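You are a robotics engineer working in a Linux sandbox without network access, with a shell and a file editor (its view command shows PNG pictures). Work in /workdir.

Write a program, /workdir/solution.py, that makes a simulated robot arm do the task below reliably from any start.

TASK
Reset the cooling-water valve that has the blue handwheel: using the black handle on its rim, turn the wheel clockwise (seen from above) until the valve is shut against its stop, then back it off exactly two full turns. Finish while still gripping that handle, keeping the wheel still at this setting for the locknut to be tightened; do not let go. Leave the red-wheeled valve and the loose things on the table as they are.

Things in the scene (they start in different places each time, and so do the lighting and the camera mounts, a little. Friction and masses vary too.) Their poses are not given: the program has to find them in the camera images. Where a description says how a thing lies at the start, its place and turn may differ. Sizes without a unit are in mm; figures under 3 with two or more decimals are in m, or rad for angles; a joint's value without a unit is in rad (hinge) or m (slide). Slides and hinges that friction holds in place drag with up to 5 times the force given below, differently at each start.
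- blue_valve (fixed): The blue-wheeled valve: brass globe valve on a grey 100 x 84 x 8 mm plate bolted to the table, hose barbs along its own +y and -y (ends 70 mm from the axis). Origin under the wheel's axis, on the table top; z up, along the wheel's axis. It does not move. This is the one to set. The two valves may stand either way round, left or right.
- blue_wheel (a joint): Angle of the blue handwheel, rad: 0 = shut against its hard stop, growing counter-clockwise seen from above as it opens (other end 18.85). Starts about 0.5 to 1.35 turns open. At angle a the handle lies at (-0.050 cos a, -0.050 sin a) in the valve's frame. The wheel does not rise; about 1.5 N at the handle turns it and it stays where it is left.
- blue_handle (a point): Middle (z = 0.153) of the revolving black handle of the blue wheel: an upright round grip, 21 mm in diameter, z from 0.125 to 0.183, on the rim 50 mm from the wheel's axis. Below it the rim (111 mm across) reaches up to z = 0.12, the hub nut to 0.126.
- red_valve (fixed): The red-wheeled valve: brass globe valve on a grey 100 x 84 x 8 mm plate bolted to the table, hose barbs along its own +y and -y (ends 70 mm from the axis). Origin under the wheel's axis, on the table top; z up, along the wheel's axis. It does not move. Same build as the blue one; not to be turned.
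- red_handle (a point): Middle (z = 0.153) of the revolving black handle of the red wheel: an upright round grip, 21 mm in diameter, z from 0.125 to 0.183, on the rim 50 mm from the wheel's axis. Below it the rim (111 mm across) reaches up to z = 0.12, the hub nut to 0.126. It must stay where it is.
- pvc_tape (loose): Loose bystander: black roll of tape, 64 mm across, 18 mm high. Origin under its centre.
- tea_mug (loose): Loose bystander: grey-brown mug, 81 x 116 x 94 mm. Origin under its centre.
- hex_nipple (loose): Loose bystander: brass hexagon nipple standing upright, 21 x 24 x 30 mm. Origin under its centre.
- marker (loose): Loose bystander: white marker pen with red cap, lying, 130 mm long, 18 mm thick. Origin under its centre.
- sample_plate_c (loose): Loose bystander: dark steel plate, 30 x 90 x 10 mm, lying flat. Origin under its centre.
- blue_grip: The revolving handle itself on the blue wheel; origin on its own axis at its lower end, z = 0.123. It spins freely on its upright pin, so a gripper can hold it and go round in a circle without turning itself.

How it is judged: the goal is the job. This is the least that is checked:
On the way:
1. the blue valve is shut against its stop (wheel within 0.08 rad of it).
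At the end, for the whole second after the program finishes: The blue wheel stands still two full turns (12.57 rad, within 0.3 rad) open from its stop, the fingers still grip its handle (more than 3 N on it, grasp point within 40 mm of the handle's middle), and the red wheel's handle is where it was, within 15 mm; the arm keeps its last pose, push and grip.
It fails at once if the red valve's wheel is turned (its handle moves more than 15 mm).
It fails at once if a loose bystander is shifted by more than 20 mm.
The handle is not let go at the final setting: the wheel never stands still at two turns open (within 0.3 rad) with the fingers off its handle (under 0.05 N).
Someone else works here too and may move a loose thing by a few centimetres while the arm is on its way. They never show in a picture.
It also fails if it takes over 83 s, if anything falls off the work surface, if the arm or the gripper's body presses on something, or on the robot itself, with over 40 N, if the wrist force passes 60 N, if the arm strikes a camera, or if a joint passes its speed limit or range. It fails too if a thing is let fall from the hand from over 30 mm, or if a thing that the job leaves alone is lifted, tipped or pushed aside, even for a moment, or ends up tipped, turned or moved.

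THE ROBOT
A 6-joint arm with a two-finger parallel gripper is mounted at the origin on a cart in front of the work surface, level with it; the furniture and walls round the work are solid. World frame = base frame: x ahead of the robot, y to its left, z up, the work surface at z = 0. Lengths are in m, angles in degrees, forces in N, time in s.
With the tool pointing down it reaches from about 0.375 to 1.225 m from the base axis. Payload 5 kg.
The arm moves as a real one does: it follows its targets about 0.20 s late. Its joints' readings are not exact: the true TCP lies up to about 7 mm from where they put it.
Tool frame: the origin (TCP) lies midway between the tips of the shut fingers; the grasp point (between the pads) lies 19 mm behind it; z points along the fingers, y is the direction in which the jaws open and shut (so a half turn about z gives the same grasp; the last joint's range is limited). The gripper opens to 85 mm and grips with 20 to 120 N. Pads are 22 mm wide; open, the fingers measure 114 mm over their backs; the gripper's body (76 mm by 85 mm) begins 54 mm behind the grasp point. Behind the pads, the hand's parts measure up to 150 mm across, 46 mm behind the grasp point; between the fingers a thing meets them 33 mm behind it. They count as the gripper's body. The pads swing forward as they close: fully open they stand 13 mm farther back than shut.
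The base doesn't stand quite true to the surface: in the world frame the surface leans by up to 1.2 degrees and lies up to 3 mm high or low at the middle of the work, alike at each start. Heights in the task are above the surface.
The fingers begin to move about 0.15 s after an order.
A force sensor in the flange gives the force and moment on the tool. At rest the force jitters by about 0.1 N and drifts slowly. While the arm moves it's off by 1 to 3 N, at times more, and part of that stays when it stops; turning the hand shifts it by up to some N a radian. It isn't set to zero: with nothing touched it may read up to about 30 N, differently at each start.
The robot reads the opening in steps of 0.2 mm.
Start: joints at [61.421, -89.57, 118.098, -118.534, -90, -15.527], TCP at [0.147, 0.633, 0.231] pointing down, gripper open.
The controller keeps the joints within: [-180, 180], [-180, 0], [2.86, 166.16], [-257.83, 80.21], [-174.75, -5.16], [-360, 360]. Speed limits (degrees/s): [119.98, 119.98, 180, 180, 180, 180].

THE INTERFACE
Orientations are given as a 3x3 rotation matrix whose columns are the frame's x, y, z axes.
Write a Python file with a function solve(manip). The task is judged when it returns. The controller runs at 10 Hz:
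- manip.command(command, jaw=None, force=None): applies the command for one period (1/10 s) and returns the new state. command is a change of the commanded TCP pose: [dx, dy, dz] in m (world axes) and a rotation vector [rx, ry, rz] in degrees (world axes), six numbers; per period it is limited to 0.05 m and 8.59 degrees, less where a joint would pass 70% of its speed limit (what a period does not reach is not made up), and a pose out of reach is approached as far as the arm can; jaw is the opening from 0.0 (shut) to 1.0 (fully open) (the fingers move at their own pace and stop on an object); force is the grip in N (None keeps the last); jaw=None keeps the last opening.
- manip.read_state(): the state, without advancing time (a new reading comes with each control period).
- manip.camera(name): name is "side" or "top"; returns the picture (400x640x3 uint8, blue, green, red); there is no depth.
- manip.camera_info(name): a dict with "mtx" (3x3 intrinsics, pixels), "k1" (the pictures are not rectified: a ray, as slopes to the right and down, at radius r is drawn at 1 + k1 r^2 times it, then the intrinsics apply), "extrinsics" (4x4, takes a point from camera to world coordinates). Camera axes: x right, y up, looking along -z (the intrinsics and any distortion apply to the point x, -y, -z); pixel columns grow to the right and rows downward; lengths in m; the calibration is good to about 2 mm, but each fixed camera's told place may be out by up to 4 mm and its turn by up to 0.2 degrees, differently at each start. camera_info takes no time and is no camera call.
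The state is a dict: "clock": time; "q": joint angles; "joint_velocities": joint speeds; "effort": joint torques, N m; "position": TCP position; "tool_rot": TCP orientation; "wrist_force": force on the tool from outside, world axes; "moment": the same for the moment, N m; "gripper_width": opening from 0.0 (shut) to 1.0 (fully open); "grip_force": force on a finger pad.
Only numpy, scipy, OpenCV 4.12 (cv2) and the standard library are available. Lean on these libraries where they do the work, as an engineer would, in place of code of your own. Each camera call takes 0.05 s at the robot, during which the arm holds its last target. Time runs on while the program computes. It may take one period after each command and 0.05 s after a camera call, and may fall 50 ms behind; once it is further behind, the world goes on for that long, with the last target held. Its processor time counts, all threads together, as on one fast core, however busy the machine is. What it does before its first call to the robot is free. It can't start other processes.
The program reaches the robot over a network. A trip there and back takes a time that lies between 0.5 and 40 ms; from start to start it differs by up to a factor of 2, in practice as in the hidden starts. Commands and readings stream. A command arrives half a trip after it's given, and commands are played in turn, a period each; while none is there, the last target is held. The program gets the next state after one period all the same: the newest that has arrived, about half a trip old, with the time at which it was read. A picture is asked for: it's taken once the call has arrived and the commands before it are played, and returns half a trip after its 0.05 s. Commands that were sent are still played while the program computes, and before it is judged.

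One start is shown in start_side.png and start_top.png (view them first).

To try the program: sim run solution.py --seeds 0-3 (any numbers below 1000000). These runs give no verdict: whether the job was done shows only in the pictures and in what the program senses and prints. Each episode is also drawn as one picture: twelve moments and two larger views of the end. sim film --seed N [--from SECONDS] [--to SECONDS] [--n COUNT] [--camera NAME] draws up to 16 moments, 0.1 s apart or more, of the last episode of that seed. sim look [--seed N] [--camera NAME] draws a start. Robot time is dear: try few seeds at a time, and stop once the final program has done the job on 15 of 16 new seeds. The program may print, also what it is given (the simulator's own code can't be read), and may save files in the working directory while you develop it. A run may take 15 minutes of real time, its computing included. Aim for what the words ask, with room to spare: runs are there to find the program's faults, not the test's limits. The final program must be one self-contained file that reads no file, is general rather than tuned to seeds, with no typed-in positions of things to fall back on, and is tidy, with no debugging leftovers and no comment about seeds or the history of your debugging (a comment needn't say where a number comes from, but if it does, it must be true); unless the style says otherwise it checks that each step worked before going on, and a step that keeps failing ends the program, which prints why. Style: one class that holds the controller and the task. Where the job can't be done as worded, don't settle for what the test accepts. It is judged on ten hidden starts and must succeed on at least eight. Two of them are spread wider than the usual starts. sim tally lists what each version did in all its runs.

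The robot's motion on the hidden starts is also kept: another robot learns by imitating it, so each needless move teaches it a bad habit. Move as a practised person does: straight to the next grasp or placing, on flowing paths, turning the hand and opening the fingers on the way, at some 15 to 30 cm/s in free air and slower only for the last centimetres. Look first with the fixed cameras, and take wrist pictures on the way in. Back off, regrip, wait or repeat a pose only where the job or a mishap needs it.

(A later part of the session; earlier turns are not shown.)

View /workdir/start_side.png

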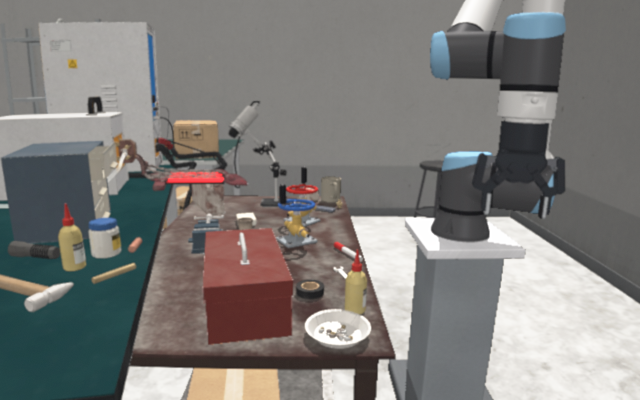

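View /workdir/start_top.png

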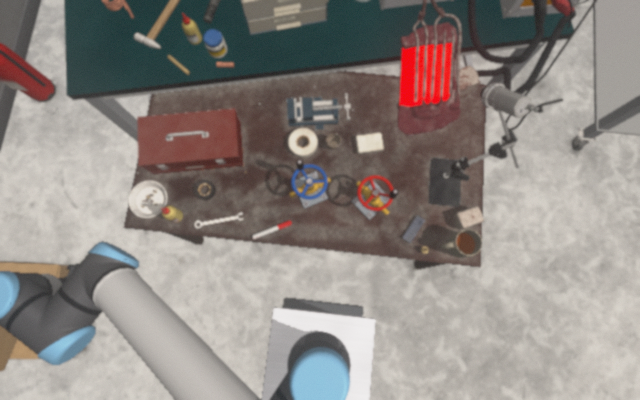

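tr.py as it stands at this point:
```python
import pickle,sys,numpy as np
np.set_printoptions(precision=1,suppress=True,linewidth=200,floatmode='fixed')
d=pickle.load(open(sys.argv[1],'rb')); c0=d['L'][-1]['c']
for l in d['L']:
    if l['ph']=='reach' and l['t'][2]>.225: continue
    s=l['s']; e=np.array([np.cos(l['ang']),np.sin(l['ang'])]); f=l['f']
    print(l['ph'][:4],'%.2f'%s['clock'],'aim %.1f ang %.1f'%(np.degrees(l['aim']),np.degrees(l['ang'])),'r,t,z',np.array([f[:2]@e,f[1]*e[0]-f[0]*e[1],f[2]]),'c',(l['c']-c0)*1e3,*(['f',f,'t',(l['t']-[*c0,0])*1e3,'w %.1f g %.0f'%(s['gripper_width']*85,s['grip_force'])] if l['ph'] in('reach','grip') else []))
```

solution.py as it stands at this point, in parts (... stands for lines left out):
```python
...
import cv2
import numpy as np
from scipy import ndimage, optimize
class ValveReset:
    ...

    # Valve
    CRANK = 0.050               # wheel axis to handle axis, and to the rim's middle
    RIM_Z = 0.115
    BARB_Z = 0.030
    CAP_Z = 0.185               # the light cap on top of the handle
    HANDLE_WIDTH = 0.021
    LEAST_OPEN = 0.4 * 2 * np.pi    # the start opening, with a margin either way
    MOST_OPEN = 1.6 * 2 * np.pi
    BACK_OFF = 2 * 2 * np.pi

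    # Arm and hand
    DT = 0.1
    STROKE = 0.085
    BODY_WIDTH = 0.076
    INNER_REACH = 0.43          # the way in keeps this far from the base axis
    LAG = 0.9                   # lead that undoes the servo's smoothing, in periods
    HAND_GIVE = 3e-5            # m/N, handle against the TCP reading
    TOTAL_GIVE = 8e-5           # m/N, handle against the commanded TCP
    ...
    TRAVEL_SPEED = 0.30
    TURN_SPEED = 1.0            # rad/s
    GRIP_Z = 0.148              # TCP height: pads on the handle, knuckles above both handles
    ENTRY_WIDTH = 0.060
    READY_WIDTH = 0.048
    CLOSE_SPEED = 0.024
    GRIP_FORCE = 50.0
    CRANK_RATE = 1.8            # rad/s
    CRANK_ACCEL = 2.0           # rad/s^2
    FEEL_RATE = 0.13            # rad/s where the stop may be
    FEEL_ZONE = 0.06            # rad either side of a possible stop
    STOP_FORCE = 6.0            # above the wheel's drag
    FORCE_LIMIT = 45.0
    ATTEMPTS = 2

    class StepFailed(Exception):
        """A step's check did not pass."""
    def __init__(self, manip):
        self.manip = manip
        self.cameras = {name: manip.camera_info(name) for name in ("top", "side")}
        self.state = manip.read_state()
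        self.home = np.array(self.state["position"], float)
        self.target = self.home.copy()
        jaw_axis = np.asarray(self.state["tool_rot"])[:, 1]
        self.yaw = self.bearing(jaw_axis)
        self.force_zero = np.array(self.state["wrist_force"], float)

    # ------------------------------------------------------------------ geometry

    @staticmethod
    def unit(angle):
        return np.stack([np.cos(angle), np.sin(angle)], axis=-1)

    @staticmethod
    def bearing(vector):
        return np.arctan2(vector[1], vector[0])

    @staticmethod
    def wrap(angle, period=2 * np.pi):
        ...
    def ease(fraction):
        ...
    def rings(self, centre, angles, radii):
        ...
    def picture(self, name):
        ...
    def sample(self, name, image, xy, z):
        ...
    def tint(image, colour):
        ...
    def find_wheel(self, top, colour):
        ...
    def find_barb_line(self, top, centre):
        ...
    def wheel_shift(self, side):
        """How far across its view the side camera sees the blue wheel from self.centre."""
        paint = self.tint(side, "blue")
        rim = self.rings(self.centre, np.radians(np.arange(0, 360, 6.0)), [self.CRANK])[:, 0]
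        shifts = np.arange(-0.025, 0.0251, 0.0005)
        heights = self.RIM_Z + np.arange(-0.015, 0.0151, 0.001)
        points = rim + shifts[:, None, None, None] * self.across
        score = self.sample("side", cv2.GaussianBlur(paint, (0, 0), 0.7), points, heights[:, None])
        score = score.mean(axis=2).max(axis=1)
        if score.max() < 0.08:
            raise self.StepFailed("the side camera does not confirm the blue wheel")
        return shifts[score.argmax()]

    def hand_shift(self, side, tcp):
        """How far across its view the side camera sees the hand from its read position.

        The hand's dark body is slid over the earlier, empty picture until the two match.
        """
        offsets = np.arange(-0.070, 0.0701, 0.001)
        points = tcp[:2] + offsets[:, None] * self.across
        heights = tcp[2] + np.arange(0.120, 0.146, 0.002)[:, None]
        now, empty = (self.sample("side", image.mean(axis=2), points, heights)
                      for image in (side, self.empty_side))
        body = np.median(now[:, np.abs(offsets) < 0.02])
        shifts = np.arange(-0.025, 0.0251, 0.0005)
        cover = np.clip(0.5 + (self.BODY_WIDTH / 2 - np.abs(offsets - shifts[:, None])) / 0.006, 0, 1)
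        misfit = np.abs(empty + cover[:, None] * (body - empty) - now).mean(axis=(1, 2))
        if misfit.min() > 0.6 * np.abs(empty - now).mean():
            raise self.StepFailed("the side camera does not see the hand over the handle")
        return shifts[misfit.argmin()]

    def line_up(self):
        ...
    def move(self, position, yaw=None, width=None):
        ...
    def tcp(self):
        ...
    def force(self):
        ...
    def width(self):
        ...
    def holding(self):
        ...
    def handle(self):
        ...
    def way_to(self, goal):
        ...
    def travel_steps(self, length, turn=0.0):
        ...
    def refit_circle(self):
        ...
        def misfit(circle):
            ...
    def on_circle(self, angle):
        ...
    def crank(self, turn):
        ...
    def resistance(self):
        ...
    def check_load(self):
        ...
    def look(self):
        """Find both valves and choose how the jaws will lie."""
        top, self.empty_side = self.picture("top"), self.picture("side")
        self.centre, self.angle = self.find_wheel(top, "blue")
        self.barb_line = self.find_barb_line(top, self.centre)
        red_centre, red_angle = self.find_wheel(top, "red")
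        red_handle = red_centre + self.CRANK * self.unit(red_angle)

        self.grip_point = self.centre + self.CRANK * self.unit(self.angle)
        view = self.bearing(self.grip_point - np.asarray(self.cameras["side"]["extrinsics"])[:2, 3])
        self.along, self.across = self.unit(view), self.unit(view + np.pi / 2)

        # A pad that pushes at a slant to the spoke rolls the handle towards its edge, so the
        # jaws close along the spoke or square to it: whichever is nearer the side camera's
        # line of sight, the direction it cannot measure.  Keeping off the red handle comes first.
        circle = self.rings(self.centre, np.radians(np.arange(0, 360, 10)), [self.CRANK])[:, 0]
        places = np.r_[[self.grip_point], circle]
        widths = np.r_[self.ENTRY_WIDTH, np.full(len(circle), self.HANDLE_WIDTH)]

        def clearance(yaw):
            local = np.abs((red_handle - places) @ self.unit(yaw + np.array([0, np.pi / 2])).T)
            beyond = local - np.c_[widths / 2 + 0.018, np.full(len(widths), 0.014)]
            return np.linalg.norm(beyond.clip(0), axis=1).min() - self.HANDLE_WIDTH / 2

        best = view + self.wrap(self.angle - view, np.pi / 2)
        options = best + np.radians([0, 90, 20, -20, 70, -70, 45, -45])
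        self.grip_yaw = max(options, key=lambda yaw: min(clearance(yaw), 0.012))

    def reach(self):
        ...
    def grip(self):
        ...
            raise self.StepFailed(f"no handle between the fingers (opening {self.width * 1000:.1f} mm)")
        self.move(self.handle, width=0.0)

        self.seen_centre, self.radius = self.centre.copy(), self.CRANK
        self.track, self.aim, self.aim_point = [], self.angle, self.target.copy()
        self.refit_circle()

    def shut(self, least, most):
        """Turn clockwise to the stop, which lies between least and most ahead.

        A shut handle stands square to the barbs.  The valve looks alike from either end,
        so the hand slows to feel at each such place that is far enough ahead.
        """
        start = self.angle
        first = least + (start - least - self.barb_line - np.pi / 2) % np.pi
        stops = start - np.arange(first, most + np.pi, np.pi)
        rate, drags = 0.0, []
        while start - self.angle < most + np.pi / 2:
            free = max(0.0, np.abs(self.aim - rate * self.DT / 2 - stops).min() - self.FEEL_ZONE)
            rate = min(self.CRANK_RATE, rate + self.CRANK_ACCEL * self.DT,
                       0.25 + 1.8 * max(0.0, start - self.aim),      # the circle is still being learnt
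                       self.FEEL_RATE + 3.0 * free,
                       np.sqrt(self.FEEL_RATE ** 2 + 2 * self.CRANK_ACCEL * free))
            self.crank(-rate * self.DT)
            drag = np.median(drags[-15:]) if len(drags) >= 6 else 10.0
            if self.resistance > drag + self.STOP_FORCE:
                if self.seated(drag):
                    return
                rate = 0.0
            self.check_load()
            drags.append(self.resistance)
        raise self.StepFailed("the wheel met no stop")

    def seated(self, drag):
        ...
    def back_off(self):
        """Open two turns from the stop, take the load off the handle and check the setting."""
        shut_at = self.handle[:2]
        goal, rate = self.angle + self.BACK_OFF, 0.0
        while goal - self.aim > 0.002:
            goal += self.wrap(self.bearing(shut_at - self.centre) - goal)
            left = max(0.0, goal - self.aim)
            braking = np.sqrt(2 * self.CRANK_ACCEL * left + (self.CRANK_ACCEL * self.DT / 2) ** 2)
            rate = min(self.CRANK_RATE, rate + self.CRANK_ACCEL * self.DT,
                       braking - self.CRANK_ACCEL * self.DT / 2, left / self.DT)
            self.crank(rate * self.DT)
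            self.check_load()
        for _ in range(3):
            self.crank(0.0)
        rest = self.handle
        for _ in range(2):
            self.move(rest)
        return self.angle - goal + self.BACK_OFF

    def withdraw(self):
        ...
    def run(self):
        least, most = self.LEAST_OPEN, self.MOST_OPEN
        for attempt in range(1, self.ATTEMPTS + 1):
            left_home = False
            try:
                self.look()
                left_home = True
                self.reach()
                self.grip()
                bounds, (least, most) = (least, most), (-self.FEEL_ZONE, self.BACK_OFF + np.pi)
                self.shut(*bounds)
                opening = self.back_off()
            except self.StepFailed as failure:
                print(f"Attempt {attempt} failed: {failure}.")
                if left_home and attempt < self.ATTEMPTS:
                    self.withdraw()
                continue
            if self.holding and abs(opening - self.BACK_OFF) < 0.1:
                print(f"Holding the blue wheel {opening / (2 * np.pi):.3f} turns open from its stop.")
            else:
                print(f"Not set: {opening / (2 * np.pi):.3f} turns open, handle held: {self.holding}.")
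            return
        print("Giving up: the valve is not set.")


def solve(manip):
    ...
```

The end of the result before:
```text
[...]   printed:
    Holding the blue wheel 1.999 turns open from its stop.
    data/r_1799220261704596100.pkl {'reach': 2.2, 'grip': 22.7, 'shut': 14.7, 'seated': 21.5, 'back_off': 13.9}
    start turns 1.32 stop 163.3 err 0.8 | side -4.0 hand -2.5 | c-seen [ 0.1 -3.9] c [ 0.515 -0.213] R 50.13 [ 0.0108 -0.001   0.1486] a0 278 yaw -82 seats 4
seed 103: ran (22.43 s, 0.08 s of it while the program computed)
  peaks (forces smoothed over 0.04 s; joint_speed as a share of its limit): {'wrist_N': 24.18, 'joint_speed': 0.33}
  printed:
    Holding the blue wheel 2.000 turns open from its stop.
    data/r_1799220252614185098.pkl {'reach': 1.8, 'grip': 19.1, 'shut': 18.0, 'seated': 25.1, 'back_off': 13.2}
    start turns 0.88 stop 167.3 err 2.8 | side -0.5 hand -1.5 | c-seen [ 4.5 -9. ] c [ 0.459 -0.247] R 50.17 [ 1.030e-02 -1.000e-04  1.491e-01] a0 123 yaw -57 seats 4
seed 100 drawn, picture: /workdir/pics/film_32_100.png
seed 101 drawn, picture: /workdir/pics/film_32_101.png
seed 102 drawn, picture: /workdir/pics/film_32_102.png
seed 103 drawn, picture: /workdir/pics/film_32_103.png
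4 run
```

```bash
cd /workdir; cat > an.py <<'E'
import pickle,glob,numpy as np,cv2,sys
from scipy import ndimage
from solution import ValveReset as V
np.set_printoptions(precision=1,suppress=True,linewidth=200,floatmode='fixed')
v=V.__new__(V); seen={}
for f in sorted(glob.glob('data/r_*.pkl')):
    d=pickle.load(open(f,'rb'))
    L=[l for l in d['L'] if l['ph']=='back_off']
    if not L: continue
    R=L[0]['s']['tool_rot']; F=np.array([l['f'] for l in L])@R; M=np.array([l['s']['moment'] for l in L])@R
    x=np.linalg.lstsq(np.c_[F[:,1],-F[:,0],np.ones(len(F))],M[:,2],rcond=None)[0]
    print(f[-12:],'a0 %.0f'%np.degrees(d['n']['a0']),'pad offset',x[:2]*1e3)
    seen[round(np.degrees(d['n']['a0']))]=d
out=[];ims=[]
for d in seen.values():
    v.cameras=d['cams']; top=d['pics'][0][1].astype(np.float32); c,a=v.find_wheel(top,'blue')
    ang=np.radians(np.arange(0,360,.5)); row=[]
    for z,r0,r1,norm in [(.03,.035,.069,0),(.02,.035,.069,0),(.04,.035,.069,0),(.03,.045,.069,0),(.03,.02,.069,0),(.03,.035,.069,1),(.035,.035,.069,1),(.025,.035,.069,1),(.03,.045,.069,1)]:
        P=v.rings(c,ang,np.arange(r0,r1,.002)); b=v.sample('top',v.tint(top,'brass'),P,z)
        fold=lambda q: ndimage.gaussian_filter1d(q.mean(1).reshape(2,-1).mean(0),6,mode='wrap')
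        if norm:
            w=np.clip(1-v.sample('top',cv2.dilate(v.tint(top,'blue'),np.ones((3,3))),P,z)/.15,0,1); s=fold(b*w)/(fold(w)+.05)
        else: s=fold(b)
        row.append(np.degrees(v.wrap(d['n']['stop']-ang[s.argmax()]-np.pi/2,np.pi)))
    out.append(row); print(round(np.degrees(a)),np.array(row))
    g=np.arange(.09,-.09,-.00075); G=np.dstack(np.meshgrid(c[0]+g,c[1]+g,indexing='ij'))
    im=np.dstack([v.sample('top',top[...,k],G,.03) for k in range(3)]).astype(np.uint8).copy()
    u=v.unit(d['n']['stop']+np.pi/2)*93; cv2.line(im,(int(120-u[1]),int(120-u[0])),(int(120+u[1]),int(120+u[0])),(0,255,0)); ims.append(im)
print(np.mean(out,0),np.std(out,0),np.abs(out).max(0))
ims+=[ims[0]*0]*(-len(ims)%4); cv2.imwrite('pics/a.png',np.vstack([np.hstack(ims[k:k+4]) for k in range(0,len(ims),4)]))
E
python3 an.py
```

View /workdir/pics/a.png

```text
02411547.pkl a0 59 pad offset [-2.9 -2.3]
46792263.pkl a0 258 pad offset [ 1.2 -1.9]
99599113.pkl a0 132 pad offset [-1.0 -0.8]
99917190.pkl a0 190 pad offset [-3.3 -2.6]
08157150.pkl a0 260 pad offset [ 2.6 -2.5]
53304579.pkl a0 252 pad offset [-5.6 -3.8]
04309829.pkl a0 44 pad offset [ 5.0 -3.5]
06670371.pkl a0 260 pad offset [-4.3 -2.0]
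97268666.pkl a0 252 pad offset [-0.3 -0.0]
77413137.pkl a0 132 pad offset [-4.6 -1.9]
44975744.pkl a0 106 pad offset [ 1.0 -1.4]
14185098.pkl a0 123 pad offset [-1.4 -0.5]
15731008.pkl a0 27 pad offset [ 2.8 -2.1]
04596100.pkl a0 278 pad offset [-1.0 -2.7]
59 [ 0.6  0.1  0.6  0.6 -0.4 -1.4 -0.9 -1.4 -0.9]
258 [ 1.1  1.1  1.1  0.6  0.6 -0.9 -0.9 -1.4 -1.4]
132 [ 0.5  0.5  1.0  0.5 -0.0 -1.0 -0.5 -1.0 -1.0]
190 [-0.3  0.7 -0.8  0.2  1.2  1.7  1.2  2.7  2.2]
260 [ 1.0 -0.5  2.0 -0.5 -0.5 -0.5  0.5 -1.0 -1.0]
252 [ 1.1  0.6  2.1 -0.4  2.1  1.6  2.1  1.6  0.6]
44 [0.7 1.2 0.7 0.7 1.7 1.7 1.7 2.2 1.7]
106 [-0.5 -0.0 -0.5 -0.0  0.5  1.0  0.5  1.5  1.5]
123 [2.8 2.8 2.8 2.3 4.3 3.8 3.3 4.3 3.3]
27 [ 0.2 -0.3  0.7  0.2 -0.8 -1.3 -0.8 -1.8 -1.3]
278 [ 0.8  2.8 -1.2  2.3  1.8  2.3  0.8  3.8  2.8]
[0.7 0.8 0.8 0.6 0.9 0.6 0.6 0.8 0.6] [0.8 1.1 1.2 0.9 1.4 1.7 1.3 2.1 1.7] [2.8 2.8 2.8 2.3 4.3 3.8 3.3 4.3 3.3]
```

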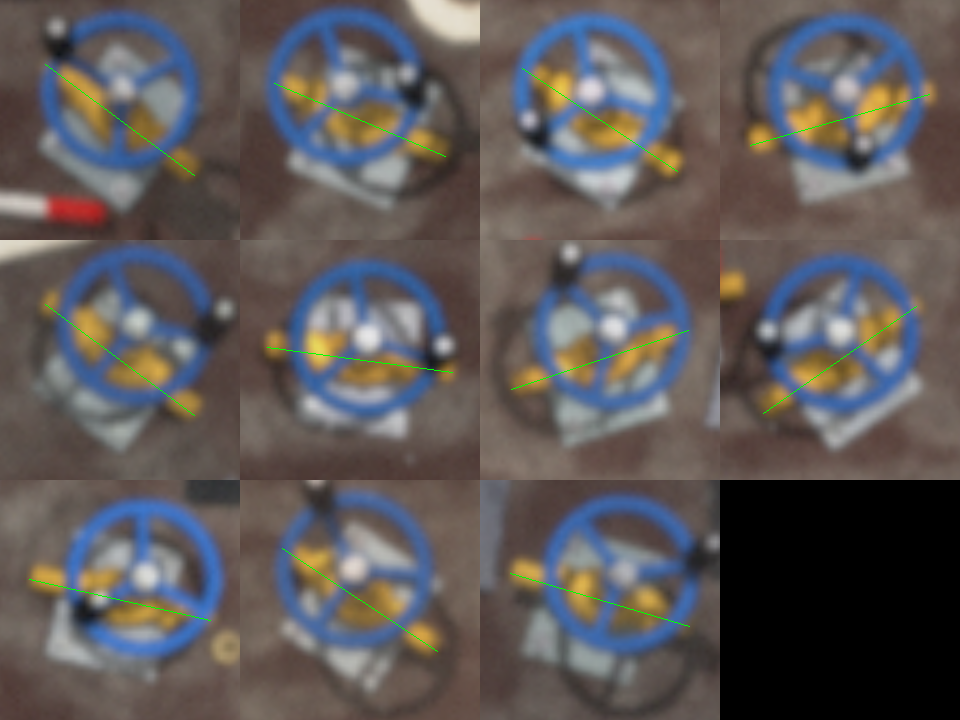

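```bash
cd /workdir; cat > an2.py <<'E'
import pickle,glob,numpy as np,cv2,sys
from solution import ValveReset as V
v=V.__new__(V); ims=[]
for f in sorted(glob.glob('data/r_*.pkl'))[-4:]:
    d=pickle.load(open(f,'rb')); v.cameras=d['cams']; n=d['n']; h=n['c0']+.05*v.unit(n['a0'])
    view=v.bearing(h-d['cams']['side']['extrinsics'][:2,3]); ac=v.unit(view+np.pi/2); s=d['pics'][2][2]
    off=np.arange(-.1,.1,.0005); Z=np.arange(.42,.08,-.0005)[:,None]
    im=np.dstack([v.sample('side',d['pics'][2][1][...,k].astype(float),h+off[:,None]*ac,Z) for k in range(3)]).clip(0,170)*1.5; im=im.astype(np.uint8).copy()
    t=(s['position'][:2]-h)@ac+n['hand']; x=int(200+t*2000); x2=int(200+n['side']*2000)
    for k in (-76,0,76): cv2.line(im,(x+k,100),(x+k,420 if k==0 else 180),(0,255,0))
    cv2.rectangle(im,(x2-21,474),(x2+21,590),(0,255,255)); ims.append(im)
    nxt=[l['s'] for l in d['L'] if l['s']['clock']>s['clock']][0]
    print(np.degrees(n['a0']),(s['position'][:2]-h)@ac,(nxt['position'][:2]-h)@ac,nxt['clock']-s['clock'])
cv2.imwrite('pics/a.png',np.hstack(ims))
E
python3 an2.py; python3 tr.py data/r_1799220252614185098.pkl | sed 's/  */ /g' | grep -A12 grip
```

View /workdir/pics/a.png

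```text
105.5 -0.00281496818711747 -0.0005451807182658169 0.19169999999999998
122.50000000000001 0.0002920208467294484 -2.5921054497659015e-06 0.2665999999999995
26.750000000000004 -0.0027763931294880278 -0.0005774501165106251 0.18330000000000002
277.50000000000006 -0.0005088538212913556 -0.00013317291726481072 0.18330000000000002
grip 5.81 aim 0.0 ang 122.5 r,t,z [-0.8 0.2 -0.6] c [-4.5 9.0] f [ 0.2 -0.8 -0.6] t [-31.4 51.1 148.0] w 49.7 g 0
grip 5.91 aim 0.0 ang 122.5 r,t,z [-0.3 0.3 -0.1] c [-4.5 9.0] f [-0.1 -0.4 -0.1] t [-31.4 51.1 148.0] w 46.1 g 0
grip 6.01 aim 0.0 ang 122.5 r,t,z [-0.0 0.1 -0.5] c [-4.5 9.0] f [-0.1 -0.1 -0.5] t [-31.4 51.1 148.0] w 43.7 g 0
grip 6.11 aim 0.0 ang 122.5 r,t,z [-0.4 0.2 -0.1] c [-4.5 9.0] f [ 0.1 -0.4 -0.1] t [-31.4 51.1 148.0] w 41.3 g 0
grip 6.21 aim 0.0 ang 122.5 r,t,z [-11.5 0.9 3.7] c [-4.5 9.0] f [ 5.4 -10.2 3.7] t [-31.4 51.1 148.0] w 39.2 g 6
grip 6.31 aim 0.0 ang 122.5 r,t,z [-19.0 0.6 -1.4] c [-4.5 9.0] f [ 9.7 -16.3 -1.4] t [-26.4 46.1 148.4] w 36.8 g 9
grip 6.41 aim 0.0 ang 122.5 r,t,z [ 0.7 0.1 -0.6] c [-4.5 9.0] f [-0.5 0.5 -0.6] t [-26.2 43.1 148.6] w 36.1 g 0
grip 6.51 aim 0.0 ang 122.5 r,t,z [-0.1 0.2 -0.2] c [-4.5 9.0] f [-0.1 -0.1 -0.2] t [-26.2 43.1 148.6] w 36.1 g 0
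grip 6.61 aim 0.0 ang 122.5 r,t,z [-0.3 0.7 -0.5] c [-4.5 9.0] f [-0.4 -0.6 -0.5] t [-26.2 43.1 148.6] w 34.2 g 0
grip 6.71 aim 0.0 ang 122.5 r,t,z [ 0.1 0.6 -0.7] c [-4.5 9.0] f [-0.5 -0.3 -0.7] t [-26.2 43.1 148.6] w 31.8 g 0
grip 6.81 aim 0.0 ang 122.5 r,t,z [ 0.4 0.6 -0.4] c [-4.5 9.0] f [-0.7 -0.0 -0.4] t [-26.2 43.1 148.6] w 29.4 g 0
grip 6.91 aim 0.0 ang 122.5 r,t,z [ 0.0 0.5 -0.6] c [-4.5 9.0] f [-0.4 -0.2 -0.6] t [-26.2 43.1 148.6] w 27.0 g 0
grip 7.01 aim 0.0 ang 122.5 r,t,z [-0.0 0.1 -0.7] c [-4.5 9.0] f [-0.1 -0.1 -0.7] t [-26.2 43.1 148.6] w 24.6 g 0
grip 7.11 aim 0.0 ang 122.5 r,t,z [-0.1 0.2 -0.5] c [-4.5 9.0] f [-0.1 -0.1 -0.5] t [-26.2 43.1 148.6] w 22.2 g 0
grip 7.21 aim 0.0 ang 122.5 r,t,z [-6.5 -0.0 -1.0] c [-4.5 9.0] f [ 3.5 -5.5 -1.0] t [-26.2 43.1 148.6] w 20.1 g 28
grip 7.31 aim 0.0 ang 122.5 r,t,z [-2.4 0.4 -0.3] c [-4.5 9.0] f [ 1.0 -2.2 -0.3] t [-26.0 42.7 148.8] w 19.6 g 51
grip 7.41 aim 0.0 ang 122.5 r,t,z [-1.3 0.3 0.6] c [-4.5 9.0] f [ 0.5 -1.3 0.6] t [-26.0 42.7 148.9] w 19.6 g 51
grip 7.51 aim 0.0 ang 122.5 r,t,z [0.2 0.4 0.4] c [-4.5 9.0] f [-0.5 -0.1 0.4] t [-26.0 42.7 148.9] w 19.6 g 51
shut 7.61 aim 115.5 ang 116.7 r,t,z [0.1 1.1 0.4] c [-3.6 -1.9]
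shut 7.71 aim 113.9 ang 116.6 r,t,z [1.6 2.0 1.4] c [-3.6 -1.9]
shut 7.81 aim 112.0 ang 116.0 r,t,z [3.5 2.3 3.1] c [-3.5 -1.9]
shut 7.91 aim 110.3 ang 115.0 r,t,z [5.3 2.5 5.2] c [-3.2 -1.7]
shut 8.01 aim 108.8 ang 114.1 r,t,z [6.9 2.7 6.6] c [-2.5 -1.3]
shut 8.11 aim 107.2 ang 113.0 r,t,z [7.4 2.6 7.3] c [-1.6 -0.8]
shut 8.21 aim 105.0 ang 111.3 r,t,z [6.9 2.5 6.5] c [-1.0 -0.5]
shut 8.31 aim 102.0 ang 109.2 r,t,z [5.5 2.0 5.3] c [-0.7 -0.3]
shut 8.41 aim 98.3 ang 106.5 r,t,z [5.6 2.2 4.8] c [-0.4 -0.1]
shut 8.51 aim 93.8 ang 103.5 r,t,z [4.7 2.4 3.7] c [-0.2 -0.0]
shut 8.61 aim 88.5 ang 99.8 r,t,z [3.5 2.6 2.5] c [-0.1 0.0]
shut 8.71 aim 82.1 ang 95.4 r,t,z [3.5 2.2 2.0] c [-0.0 0.1]
```

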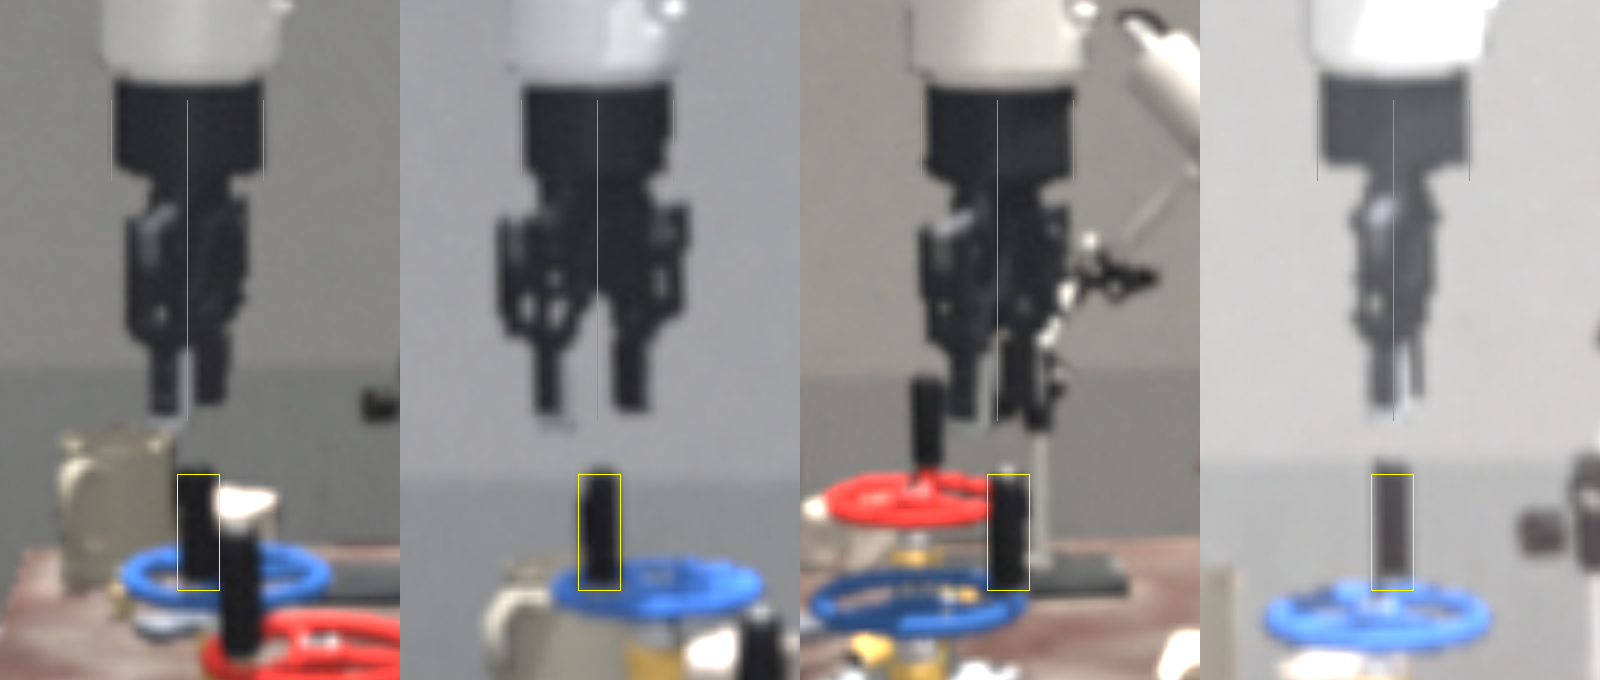

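```bash
cd /workdir; python3 - <<'E'
s=open('solution.py').read()
def rep(a,b):
    global s
    assert s.count(a)==1,a
    s=s.replace(a,b)
rep("FEEL_ZONE = 0.06","FEEL_ZONE = 0.07")
rep("""    LEAST_OPEN = 0.4 * 2 * np.pi    # the start opening, with a margin either way
    MOST_OPEN = 1.6 * 2 * np.pi
    BACK_OFF = 2 * 2 * np.pi
""","""    TURN = 2 * np.pi
    START_OPEN = (0.35 * TURN, 1.6 * TURN)      # with a margin either way
    BACK_OFF = 2 * TURN
""")
rep("np.radians(np.arange(0, 360, 6.0))","np.radians(np.arange(0, 360, 10))")
rep("""        shifts = np.arange(-0.025, 0.0251, 0.0005)
        heights = self.RIM_Z + np.arange(-0.015, 0.0151, 0.001)""","""        shifts = np.arange(-0.025, 0.0251, 0.001)
        heights = self.RIM_Z + np.arange(-0.016, 0.0161, 0.002)""")
rep('image.mean(axis=2), points','cv2.cvtColor(image, cv2.COLOR_BGR2GRAY), points')
rep("""        self.force_zero = np.array(self.state["wrist_force"], float)
""","""        self.force_zero = np.array(self.state["wrist_force"], float)
        self.open_range = self.START_OPEN       # least and most the valve can be open

        # Set by look()
        self.empty_side = None                  # side picture without the arm over the table
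        self.along = self.across = None         # level axes of the side camera's view
        self.centre = self.angle = None         # wheel axis; unwrapped bearing of the handle
        self.barb_line = self.grip_point = self.grip_yaw = None

        # Set by grip() and kept up while cranking
        self.seen_centre = self.radius = self.plane = None
        self.aim = self.aim_point = None        # where on the circle the hand is being sent
        self.track = []
""")
rep('''    def shut(self, least, most):
        """Turn clockwise to the stop, which lies between least and most ahead.
''','''    def shut(self):
        """Turn clockwise until the wheel is against its stop.
''')
rep("""        start = self.angle
""","""        start, (least, most) = self.angle, self.open_range
        self.open_range = (-self.FEEL_ZONE, self.BACK_OFF + np.pi)      # should a retry follow
""")
rep("""        least, most = self.LEAST_OPEN, self.MOST_OPEN
""","")
rep("""                bounds, (least, most) = (least, most), (-self.FEEL_ZONE, self.BACK_OFF + np.pi)
                self.shut(*bounds)
""","""                self.shut()
""")
s=s.replace("opening / (2 * np.pi)","opening / self.TURN")
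rep("take the load off the handle and check the setting.","take the load off the handle and return the opening.")
open('solution.py','w').write(s)
E
cat solution.py; sim run solution.py --seeds 200-205
```

```text
"""Shut the blue valve by its crank handle, back it off two turns and keep hold.

The top camera gives the wheel, its handle and the line of the hose barbs; the
side camera lines the pads up with the handle on the way down.  Once the handle
is held, its circle is fitted to the path the hand really takes, and the stop is
found by force.  Units are m, rad, N and s.
"""
import cv2
import numpy as np
from scipy import ndimage, optimize


class ValveReset:
    """The arm's controller and the task."""

    # Valve
    CRANK = 0.050               # wheel axis to handle axis, and to the rim's middle
    RIM_Z = 0.115
    BARB_Z = 0.030
    CAP_Z = 0.185               # the light cap on top of the handle
    HANDLE_WIDTH = 0.021
    TURN = 2 * np.pi
    START_OPEN = (0.35 * TURN, 1.6 * TURN)      # with a margin either way
    BACK_OFF = 2 * TURN

    # Arm and hand
    DT = 0.1
    STROKE = 0.085
    BODY_WIDTH = 0.076
    INNER_REACH = 0.43          # the way in keeps this far from the base axis
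    LAG = 0.9                   # lead that undoes the servo's smoothing, in periods
    HAND_GIVE = 3e-5            # m/N, handle against the TCP reading
    TOTAL_GIVE = 8e-5           # m/N, handle against the commanded TCP

    # Motion
    TRAVEL_SPEED = 0.30
    TURN_SPEED = 1.0            # rad/s
    GRIP_Z = 0.148              # TCP height: pads on the handle, knuckles above both handles
    ENTRY_WIDTH = 0.060
    READY_WIDTH = 0.048
    CLOSE_SPEED = 0.024
    GRIP_FORCE = 50.0
    CRANK_RATE = 1.8            # rad/s
    CRANK_ACCEL = 2.0           # rad/s^2
    FEEL_RATE = 0.13            # rad/s where the stop may be
    FEEL_ZONE = 0.07            # rad either side of a possible stop
    STOP_FORCE = 6.0            # above the wheel's drag
    FORCE_LIMIT = 45.0
    ATTEMPTS = 2

    class StepFailed(Exception):
        """A step's check did not pass."""

    def __init__(self, manip):
        self.manip = manip
        self.cameras = {name: manip.camera_info(name) for name in ("top", "side")}
        self.state = manip.read_state()
        self.home = np.array(self.state["position"], float)
        self.target = self.home.copy()
        jaw_axis = np.asarray(self.state["tool_rot"])[:, 1]
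        self.yaw = self.bearing(jaw_axis)
        self.force_zero = np.array(self.state["wrist_force"], float)
        self.open_range = self.START_OPEN       # least and most the valve can be open

        # Set by look()
        self.empty_side = None                  # side picture without the arm over the table
        self.along = self.across = None         # level axes of the side camera's view
        self.centre = self.angle = None         # wheel axis; unwrapped bearing of the handle
        self.barb_line = self.grip_point = self.grip_yaw = None

        # Set by grip() and kept up while cranking
        self.seen_centre = self.radius = self.plane = None
        self.aim = self.aim_point = None        # where on the circle the hand is being sent
        self.track = []

    # ------------------------------------------------------------------ geometry

    @staticmethod
    def unit(angle):
        return np.stack([np.cos(angle), np.sin(angle)], axis=-1)

    @staticmethod
    def bearing(vector):
        return np.arctan2(vector[1], vector[0])

    @staticmethod
    def wrap(angle, period=2 * np.pi):
        return (angle + period / 2) % period - period / 2

    @staticmethod
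    def ease(fraction):
        fraction = np.clip(fraction, 0.0, 1.0)
        return fraction * fraction * (3 - 2 * fraction)

    def rings(self, centre, angles, radii):
        """Points round a centre, indexed [angle, radius]."""
        return centre + self.unit(angles)[:, None] * np.asarray(radii)[:, None]

    # -------------------------------------------------------------------- vision

    def picture(self, name):
        return self.manip.camera(name).astype(np.float32)

    def sample(self, name, image, xy, z):
        """Values of a one-channel picture where the world points (xy, z) are drawn."""
        info = self.cameras[name]
        pose, mtx = np.asarray(info["extrinsics"]), np.asarray(info["mtx"])
        points = np.stack(np.broadcast_arrays(xy[..., 0], xy[..., 1], z), axis=-1)
        local = (points - pose[:3, 3]) @ pose[:3, :3] * [1, -1, -1]
        slope = local[..., :2] / local[..., 2:]
        slope *= 1 + info["k1"] * (slope ** 2).sum(axis=-1, keepdims=True)
        pixel = slope * np.diag(mtx)[:2] + mtx[:2, 2]
        return ndimage.map_coordinates(image, [pixel[..., 1], pixel[..., 0]], order=1)

    @staticmethod
    def tint(image, colour):
        """How strongly each pixel shows a colour, whatever its brightness."""
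        blue, green, red = cv2.split(image)
        if colour == "blue":
            excess = blue - red
        elif colour == "red":
            excess = red - 2 * green + 0.5 * blue
        else:
            excess = np.minimum(red, 1.2 * green) - 1.3 * blue
        return np.clip(excess / (blue + green + red + 30), 0, 0.3)

    def find_wheel(self, top, colour):
        """A wheel's axis and the bearing of its handle, from the top picture."""
        paint = self.tint(top, colour)

        cell = 0.004
        grid = np.moveaxis(np.mgrid[0.25:0.95:cell, -0.6:0.6:cell], 0, -1)
        radius = np.hypot(*np.mgrid[-19:20, -19:20]) * cell
        inside, rim, outside = (np.exp(-((radius - self.CRANK - offset) / cell) ** 2)
                                for offset in (-0.016, 0.0, 0.016))
        kernel = rim / rim.sum() - (inside + outside) / (inside + outside).sum()
        score = cv2.filter2D(self.sample("top", paint, grid, self.RIM_Z), -1, kernel)
        if score.max() < 0.10:
            raise self.StepFailed(f"no {colour} wheel in the top picture")
        centre = grid[np.unravel_index(score.argmax(), score.shape)]

        # Fit a circle to the middle of the rim, leaving out what the handle hides.
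        angles = np.radians(np.arange(360.0))
        radii = self.CRANK + np.arange(-0.010, 0.0141, 0.001)
        for _ in range(2):
            cuts = self.sample("top", paint, self.rings(centre, angles[::4], radii), self.RIM_Z)
            cuts = np.clip(cuts - 0.4 * cuts.max(axis=1, keepdims=True), 0, None)
            seen = cuts.max(axis=1) > 0.6 * np.median(cuts.max(axis=1))
            middle = cuts[seen] @ radii / cuts[seen].sum(axis=1)
            points = centre + middle[:, None] * self.unit(angles[::4][seen])
            centre = optimize.least_squares(
                lambda c: np.linalg.norm(points - c, axis=1) - self.CRANK,
                centre, loss="soft_l1", f_scale=0.0005).x

        # The handle stands at the end of one of three spokes: the dark, unpainted end.
        spokes = self.sample("top", paint, self.rings(centre, angles, np.arange(0.018, 0.040, 0.002)),
                             self.RIM_Z)
        spokes = ndimage.gaussian_filter1d(spokes.mean(axis=1).reshape(3, -1).mean(axis=0), 4, mode="wrap")
        ends = angles[spokes.argmax()::120]
        feet = self.rings(centre, ends, self.CRANK + np.array([-0.004, 0.0, 0.004]))
        painted = self.sample("top", paint * top.max(axis=2), feet, self.RIM_Z + 0.008).mean(axis=1)
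        if painted.min() > 0.6 * np.median(painted):
            raise self.StepFailed(f"no handle seen on the {colour} wheel")
        near = ends[painted.argmin()] + np.radians(np.arange(-8, 8.1, 0.5))
        cap = self.sample("top", cv2.GaussianBlur(top.min(axis=2), (0, 0), 0.6),
                          self.rings(centre, near, [self.CRANK]), self.CAP_Z)
        return centre, (near.mean() + near[cap.argmax()]) / 2

    def find_barb_line(self, top, centre):
        """The bearing of the line through both hose barbs, known to a half turn."""
        angles = np.radians(np.arange(0, 360, 0.5))
        points = self.rings(centre, angles, np.arange(0.035, 0.069, 0.002))
        brass = self.sample("top", self.tint(top, "brass"), points, self.BARB_Z)
        brass = brass.mean(axis=1).reshape(2, -1).mean(axis=0)
        brass = ndimage.gaussian_filter1d(brass, 6, mode="wrap")
        if brass.max() - np.median(brass) < 0.02:
            raise self.StepFailed("the blue valve's hose barbs are not seen")
        return angles[brass.argmax()]

    def wheel_shift(self, side):
        """How far across its view the side camera sees the blue wheel from self.centre."""
        paint = self.tint(side, "blue")
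        rim = self.rings(self.centre, np.radians(np.arange(0, 360, 10)), [self.CRANK])[:, 0]
        shifts = np.arange(-0.025, 0.0251, 0.001)
        heights = self.RIM_Z + np.arange(-0.016, 0.0161, 0.002)
        points = rim + shifts[:, None, None, None] * self.across
        score = self.sample("side", cv2.GaussianBlur(paint, (0, 0), 0.7), points, heights[:, None])
        score = score.mean(axis=2).max(axis=1)
        if score.max() < 0.08:
            raise self.StepFailed("the side camera does not confirm the blue wheel")
        return shifts[score.argmax()]

    def hand_shift(self, side, tcp):
        """How far across its view the side camera sees the hand from its read position.

        The hand's dark body is slid over the earlier, empty picture until the two match.
        """
        offsets = np.arange(-0.070, 0.0701, 0.001)
        points = tcp[:2] + offsets[:, None] * self.across
        heights = tcp[2] + np.arange(0.120, 0.146, 0.002)[:, None]
        now, empty = (self.sample("side", cv2.cvtColor(image, cv2.COLOR_BGR2GRAY), points, heights)
                      for image in (side, self.empty_side))
        body = np.median(now[:, np.abs(offsets) < 0.02])
        shifts = np.arange(-0.025, 0.0251, 0.0005)
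        cover = np.clip(0.5 + (self.BODY_WIDTH / 2 - np.abs(offsets - shifts[:, None])) / 0.006, 0, 1)
        misfit = np.abs(empty + cover[:, None] * (body - empty) - now).mean(axis=(1, 2))
        if misfit.min() > 0.6 * np.abs(empty - now).mean():
            raise self.StepFailed("the side camera does not see the hand over the handle")
        return shifts[misfit.argmin()]

    def line_up(self):
        """The move across the side camera's view that puts the hand over the handle."""
        side = self.picture("side")
        try:
            return (self.wheel_shift(self.empty_side) - self.hand_shift(side, self.tcp)) * self.across
        except self.StepFailed as failure:
            print(f"Going by the top camera alone: {failure}.")
            return np.zeros(2)

    # ---------------------------------------------------------------- controller

    def move(self, position, yaw=None, width=None):
        """Command a TCP position, jaw bearing and opening for one period."""
        turn = 0.0 if yaw is None else yaw - self.yaw
        self.state = self.manip.command(
            [*(position - self.target), 0.0, 0.0, np.degrees(turn)],
            jaw=None if width is None else width / self.STROKE, force=self.GRIP_FORCE)
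        self.target = np.array(position, float)
        self.yaw += turn

    @property
    def tcp(self):
        return np.asarray(self.state["position"])

    @property
    def force(self):
        return np.asarray(self.state["wrist_force"]) - self.force_zero

    @property
    def width(self):
        return self.state["gripper_width"] * self.STROKE

    @property
    def holding(self):
        return self.state["grip_force"] > 15 and abs(self.width - self.HANDLE_WIDTH) < 0.004

    @property
    def handle(self):
        """Where the TCP would be if the held handle put no load on it."""
        return self.tcp + self.HAND_GIVE * self.force

    def way_to(self, goal):
        """A level path of the fraction done, bowed only to keep off the base, and its length."""
        start = self.target[:2].copy()
        middle = (start + goal) / 2
        clear = min(self.INNER_REACH, np.linalg.norm(start), np.linalg.norm(goal)) - 0.001
        done = np.linspace(0, 1, 60)[:, None]
        for bow in np.arange(0, 0.2, 0.005):
            points = start + done * (goal - start) + 4 * done * (1 - done) * bow * self.unit(self.bearing(middle))
            if np.linalg.norm(points, axis=1).min() >= clear:
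                break
        along = np.r_[0, np.linalg.norm(np.diff(points, axis=0), axis=1).cumsum()]
        return (lambda fraction: np.array([np.interp(fraction * along[-1], along, axis)
                                           for axis in points.T])), along[-1]

    def travel_steps(self, length, turn=0.0):
        """Periods for an eased move, whose top speed is 1.5 times its mean."""
        duration = 1.5 * max(length / self.TRAVEL_SPEED, abs(turn) / self.TURN_SPEED)
        return max(10, int(np.ceil(duration / self.DT)))

    def refit_circle(self):
        """Fit the handle's circle, and the lean of its plane, to where it has been felt."""
        self.track.append(self.handle)
        track = np.array(self.track[-60:])
        weight = 0.96 ** np.arange(len(track))[::-1] / 0.0003

        def misfit(circle):
            moved = circle[:2] - self.seen_centre
            return np.r_[weight * (np.linalg.norm(track[:, :2] - circle[:2], axis=1) - circle[2]),
                         moved @ self.across / 0.003, moved @ self.along / 0.006,
                         (circle[2] - self.CRANK) / 0.0002]

        circle = optimize.least_squares(misfit, [*self.centre, self.radius], method="lm").x
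        self.centre, self.radius = circle[:2], circle[2]
        rows = weight[:, None] * np.c_[track[:, :2] - self.centre, np.ones(len(track))]
        self.plane = np.linalg.lstsq(np.r_[rows, np.eye(2, 3) / 0.015],
                                     np.r_[weight * track[:, 2], 0, 0], rcond=None)[0]
        self.angle += self.wrap(self.bearing(self.handle[:2] - self.centre) - self.angle)
        self.aim += self.wrap(self.bearing(self.aim_point[:2] - self.centre) - self.aim)

    def on_circle(self, angle):
        arm = self.radius * self.unit(angle)
        return np.r_[self.centre + arm, self.plane @ np.r_[arm, 1]]

    def crank(self, turn):
        """Advance the aim round the circle for one period; self.angle is where the handle is."""
        last = self.on_circle(self.aim)
        self.aim += turn
        self.aim_point = self.on_circle(self.aim)
        self.move(self.aim_point + self.LAG * (self.aim_point - last))
        if not self.holding:
            raise self.StepFailed("the handle slipped out of the fingers")
        self.refit_circle()

    @property
    def resistance(self):
        """The force with which the wheel resists being turned clockwise."""
        return self.force[:2] @ self.unit(self.angle + np.pi / 2)

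    def check_load(self):
        if np.linalg.norm(self.force) > self.FORCE_LIMIT:
            self.move(self.handle)
            raise self.StepFailed("the wheel binds")

    # ---------------------------------------------------------------------- task

    def look(self):
        """Find both valves and choose how the jaws will lie."""
        top, self.empty_side = self.picture("top"), self.picture("side")
        self.centre, self.angle = self.find_wheel(top, "blue")
        self.barb_line = self.find_barb_line(top, self.centre)
        red_centre, red_angle = self.find_wheel(top, "red")
        red_handle = red_centre + self.CRANK * self.unit(red_angle)

        self.grip_point = self.centre + self.CRANK * self.unit(self.angle)
        view = self.bearing(self.grip_point - np.asarray(self.cameras["side"]["extrinsics"])[:2, 3])
        self.along, self.across = self.unit(view), self.unit(view + np.pi / 2)

        # A pad that pushes at a slant to the spoke rolls the handle towards its edge, so the
        # jaws close along the spoke or square to it: whichever is nearer the side camera's
        # line of sight, the direction it cannot measure.  Keeping off the red handle comes first.
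        circle = self.rings(self.centre, np.radians(np.arange(0, 360, 10)), [self.CRANK])[:, 0]
        places = np.r_[[self.grip_point], circle]
        widths = np.r_[self.ENTRY_WIDTH, np.full(len(circle), self.HANDLE_WIDTH)]

        def clearance(yaw):
            local = np.abs((red_handle - places) @ self.unit(yaw + np.array([0, np.pi / 2])).T)
            beyond = local - np.c_[widths / 2 + 0.018, np.full(len(widths), 0.014)]
            return np.linalg.norm(beyond.clip(0), axis=1).min() - self.HANDLE_WIDTH / 2

        best = view + self.wrap(self.angle - view, np.pi / 2)
        options = best + np.radians([0, 90, 20, -20, 70, -70, 45, -45])
        self.grip_yaw = max(options, key=lambda yaw: min(clearance(yaw), 0.012))

    def reach(self):
        """Sweep over to the handle and down round it, lining up from the side on the way."""
        way, length = self.way_to(self.grip_point)
        height, yaw = self.target[2], self.yaw
        # Of the two equal grasps, favour the one that turns the hand the way the arm swings.
        bias = (self.bearing(self.grip_point) - self.bearing(self.target)) / 2
        turn = bias + self.wrap(self.grip_yaw - yaw - bias, np.pi)
        over = self.travel_steps(length, turn)
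        sink_from, look_at, end = over - 5, over + 1, over + 8
        correction = np.zeros(2)

        for step in range(1, end + 1):
            done = self.ease(step / over)
            xy = way(done) + correction * self.ease((step - look_at) / (end - look_at - 1))
            z = height + (self.GRIP_Z - height) * self.ease((step - sink_from) / (end - sink_from))
            width = np.interp(step, [end - 3, end], [self.ENTRY_WIDTH, self.READY_WIDTH])
            self.move(np.r_[xy, z], yaw + turn * done, width)
            if step <= look_at:
                self.force_zero = np.array(self.state["wrist_force"])
            elif self.force[2] > 12:
                self.move(self.tcp + [0, 0, 0.005])
                raise self.StepFailed("the fingers met something on the way down")
            if step == look_at:
                correction = self.line_up()
        self.centre = self.centre + correction

    def grip(self):
        """Close on the handle, moving the hand towards it if one finger touches first."""
        jaw_axis = np.r_[self.unit(self.yaw), 0]
        width, goal, held = self.READY_WIDTH, self.target.copy(), 0
        free_readings = [self.state["wrist_force"]]
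        for step in range(40):
            if step < 3 and self.state["grip_force"] < 0.5:
                free_readings.append(self.state["wrist_force"])
                self.force_zero = np.mean(free_readings, axis=0)
            push = self.force @ jaw_axis
            gap = (self.width - self.HANDLE_WIDTH) / 2
            if self.holding:
                goal, held = self.handle, held + 1
            elif abs(push) > 2.5:
                goal = self.handle + np.sign(push) * max(0.0, gap) * jaw_axis
            if held >= 3 or gap < -0.003:
                break
            if abs(push) < 10 or gap < 0.001:
                width = max(0.0, width - self.CLOSE_SPEED * self.DT)
            self.move(self.target + np.clip(goal - self.target, -0.005, 0.005), width=width)
        if not self.holding:
            raise self.StepFailed(f"no handle between the fingers (opening {self.width * 1000:.1f} mm)")
        self.move(self.handle, width=0.0)

        self.seen_centre, self.radius = self.centre.copy(), self.CRANK
        self.track, self.aim, self.aim_point = [], self.angle, self.target.copy()
        self.refit_circle()

    def shut(self):
        """Turn clockwise until the wheel is against its stop.

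        A shut handle stands square to the barbs.  The valve looks alike from either end,
        so the hand slows to feel at each such place that is far enough ahead.
        """
        start, (least, most) = self.angle, self.open_range
        self.open_range = (-self.FEEL_ZONE, self.BACK_OFF + np.pi)      # should a retry follow
        first = least + (start - least - self.barb_line - np.pi / 2) % np.pi
        stops = start - np.arange(first, most + np.pi, np.pi)
        rate, drags = 0.0, []
        while start - self.angle < most + np.pi / 2:
            free = max(0.0, np.abs(self.aim - rate * self.DT / 2 - stops).min() - self.FEEL_ZONE)
            rate = min(self.CRANK_RATE, rate + self.CRANK_ACCEL * self.DT,
                       0.25 + 1.8 * max(0.0, start - self.aim),      # the circle is still being learnt
                       self.FEEL_RATE + 3.0 * free,
                       np.sqrt(self.FEEL_RATE ** 2 + 2 * self.CRANK_ACCEL * free))
            self.crank(-rate * self.DT)
            drag = np.median(drags[-15:]) if len(drags) >= 6 else 10.0
            if self.resistance > drag + self.STOP_FORCE:
                if self.seated(drag):
                    return
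                rate = 0.0
            self.check_load()
            drags.append(self.resistance)
        raise self.StepFailed("the wheel met no stop")

    def seated(self, drag):
        """Lean on the wheel with more than its drag, and tell whether it stays put."""
        lean = (drag + 1.5 * self.STOP_FORCE) * self.TOTAL_GIVE / self.radius
        contact = self.angle
        self.aim = contact - lean
        for _ in range(4):
            self.crank(0.0)
        return contact - self.angle < lean / 2 and self.resistance > drag + self.STOP_FORCE / 2

    def back_off(self):
        """Open two turns from the stop, take the load off the handle and return the opening."""
        shut_at = self.handle[:2]
        goal, rate = self.angle + self.BACK_OFF, 0.0
        while goal - self.aim > 0.002:
            goal += self.wrap(self.bearing(shut_at - self.centre) - goal)
            left = max(0.0, goal - self.aim)
            braking = np.sqrt(2 * self.CRANK_ACCEL * left + (self.CRANK_ACCEL * self.DT / 2) ** 2)
            rate = min(self.CRANK_RATE, rate + self.CRANK_ACCEL * self.DT,
                       braking - self.CRANK_ACCEL * self.DT / 2, left / self.DT)
            self.crank(rate * self.DT)
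            self.check_load()
        for _ in range(3):
            self.crank(0.0)
        rest = self.handle
        for _ in range(2):
            self.move(rest)
        return self.angle - goal + self.BACK_OFF

    def withdraw(self):
        """After a mishap: let go, rise and clear the cameras' view."""
        low = self.target.copy()
        for _ in range(4):
            self.move(low, width=self.READY_WIDTH)
        for step in range(1, 9):
            self.move(np.r_[low[:2], low[2] + (self.home[2] - low[2]) * self.ease(step / 8)])
        way, length = self.way_to(self.home[:2])
        steps = self.travel_steps(length)
        for step in range(1, steps + 1):
            self.move(np.r_[way(self.ease(step / steps)), self.home[2]])

    def run(self):
        for attempt in range(1, self.ATTEMPTS + 1):
            left_home = False
            try:
                self.look()
                left_home = True
                self.reach()
                self.grip()
                self.shut()
                opening = self.back_off()
            except self.StepFailed as failure:
                print(f"Attempt {attempt} failed: {failure}.")
                if left_home and attempt < self.ATTEMPTS:
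                    self.withdraw()
                continue
            if self.holding and abs(opening - self.BACK_OFF) < 0.1:
                print(f"Holding the blue wheel {opening / self.TURN:.3f} turns open from its stop.")
            else:
                print(f"Not set: {opening / self.TURN:.3f} turns open, handle held: {self.holding}.")
            return
        print("Giving up: the valve is not set.")


def solve(manip):
    ValveReset(manip).run()
seed 200: ran (21.42 s, 0.07 s of it while the program computed)
  peaks (forces smoothed over 0.04 s; joint_speed as a share of its limit): {'wrist_N': 44.1, 'joint_speed': 0.27}
  printed:
    Holding the blue wheel 2.000 turns open from its stop.
seed 201: ran (24.65 s)
  peaks (forces smoothed over 0.04 s; joint_speed as a share of its limit): {'wrist_N': 18.17, 'joint_speed': 0.29}
  printed:
    Holding the blue wheel 2.000 turns open from its stop.
seed 202: ran (24.65 s)
  peaks (forces smoothed over 0.04 s; joint_speed as a share of its limit): {'wrist_N': 18.54, 'joint_speed': 0.29}
  printed:
    Holding the blue wheel 1.999 turns open from its stop.
seed 203: ran (22.85 s)
  peaks (forces smoothed over 0.04 s; joint_speed as a share of its limit): {'wrist_N': 24.95, 'joint_speed': 0.31}
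  printed:
    Holding the blue wheel 1.999 turns open from its stop.
seed 204: ran (24.59 s)
  peaks (forces smoothed over 0.04 s; joint_speed as a share of its limit): {'wrist_N': 24.43, 'joint_speed': 0.27}
  printed:
    Holding the blue wheel 1.999 turns open from its stop.
seed 205: ran (23.9 s)
  peaks (forces smoothed over 0.04 s; joint_speed as a share of its limit): {'wrist_N': 22.66, 'joint_speed': 0.29}
  printed:
    Holding the blue wheel 2.000 turns open from its stop.
seed 200 drawn, picture: /workdir/pics/film_38_200.png
seed 201 drawn, picture: /workdir/pics/film_38_201.png
seed 202 drawn, picture: /workdir/pics/film_38_202.png
seed 203 drawn, picture: /workdir/pics/film_38_203.png
seed 204 drawn, picture: /workdir/pics/film_38_204.png
seed 205 drawn, picture: /workdir/pics/film_38_205.png
6 run
```

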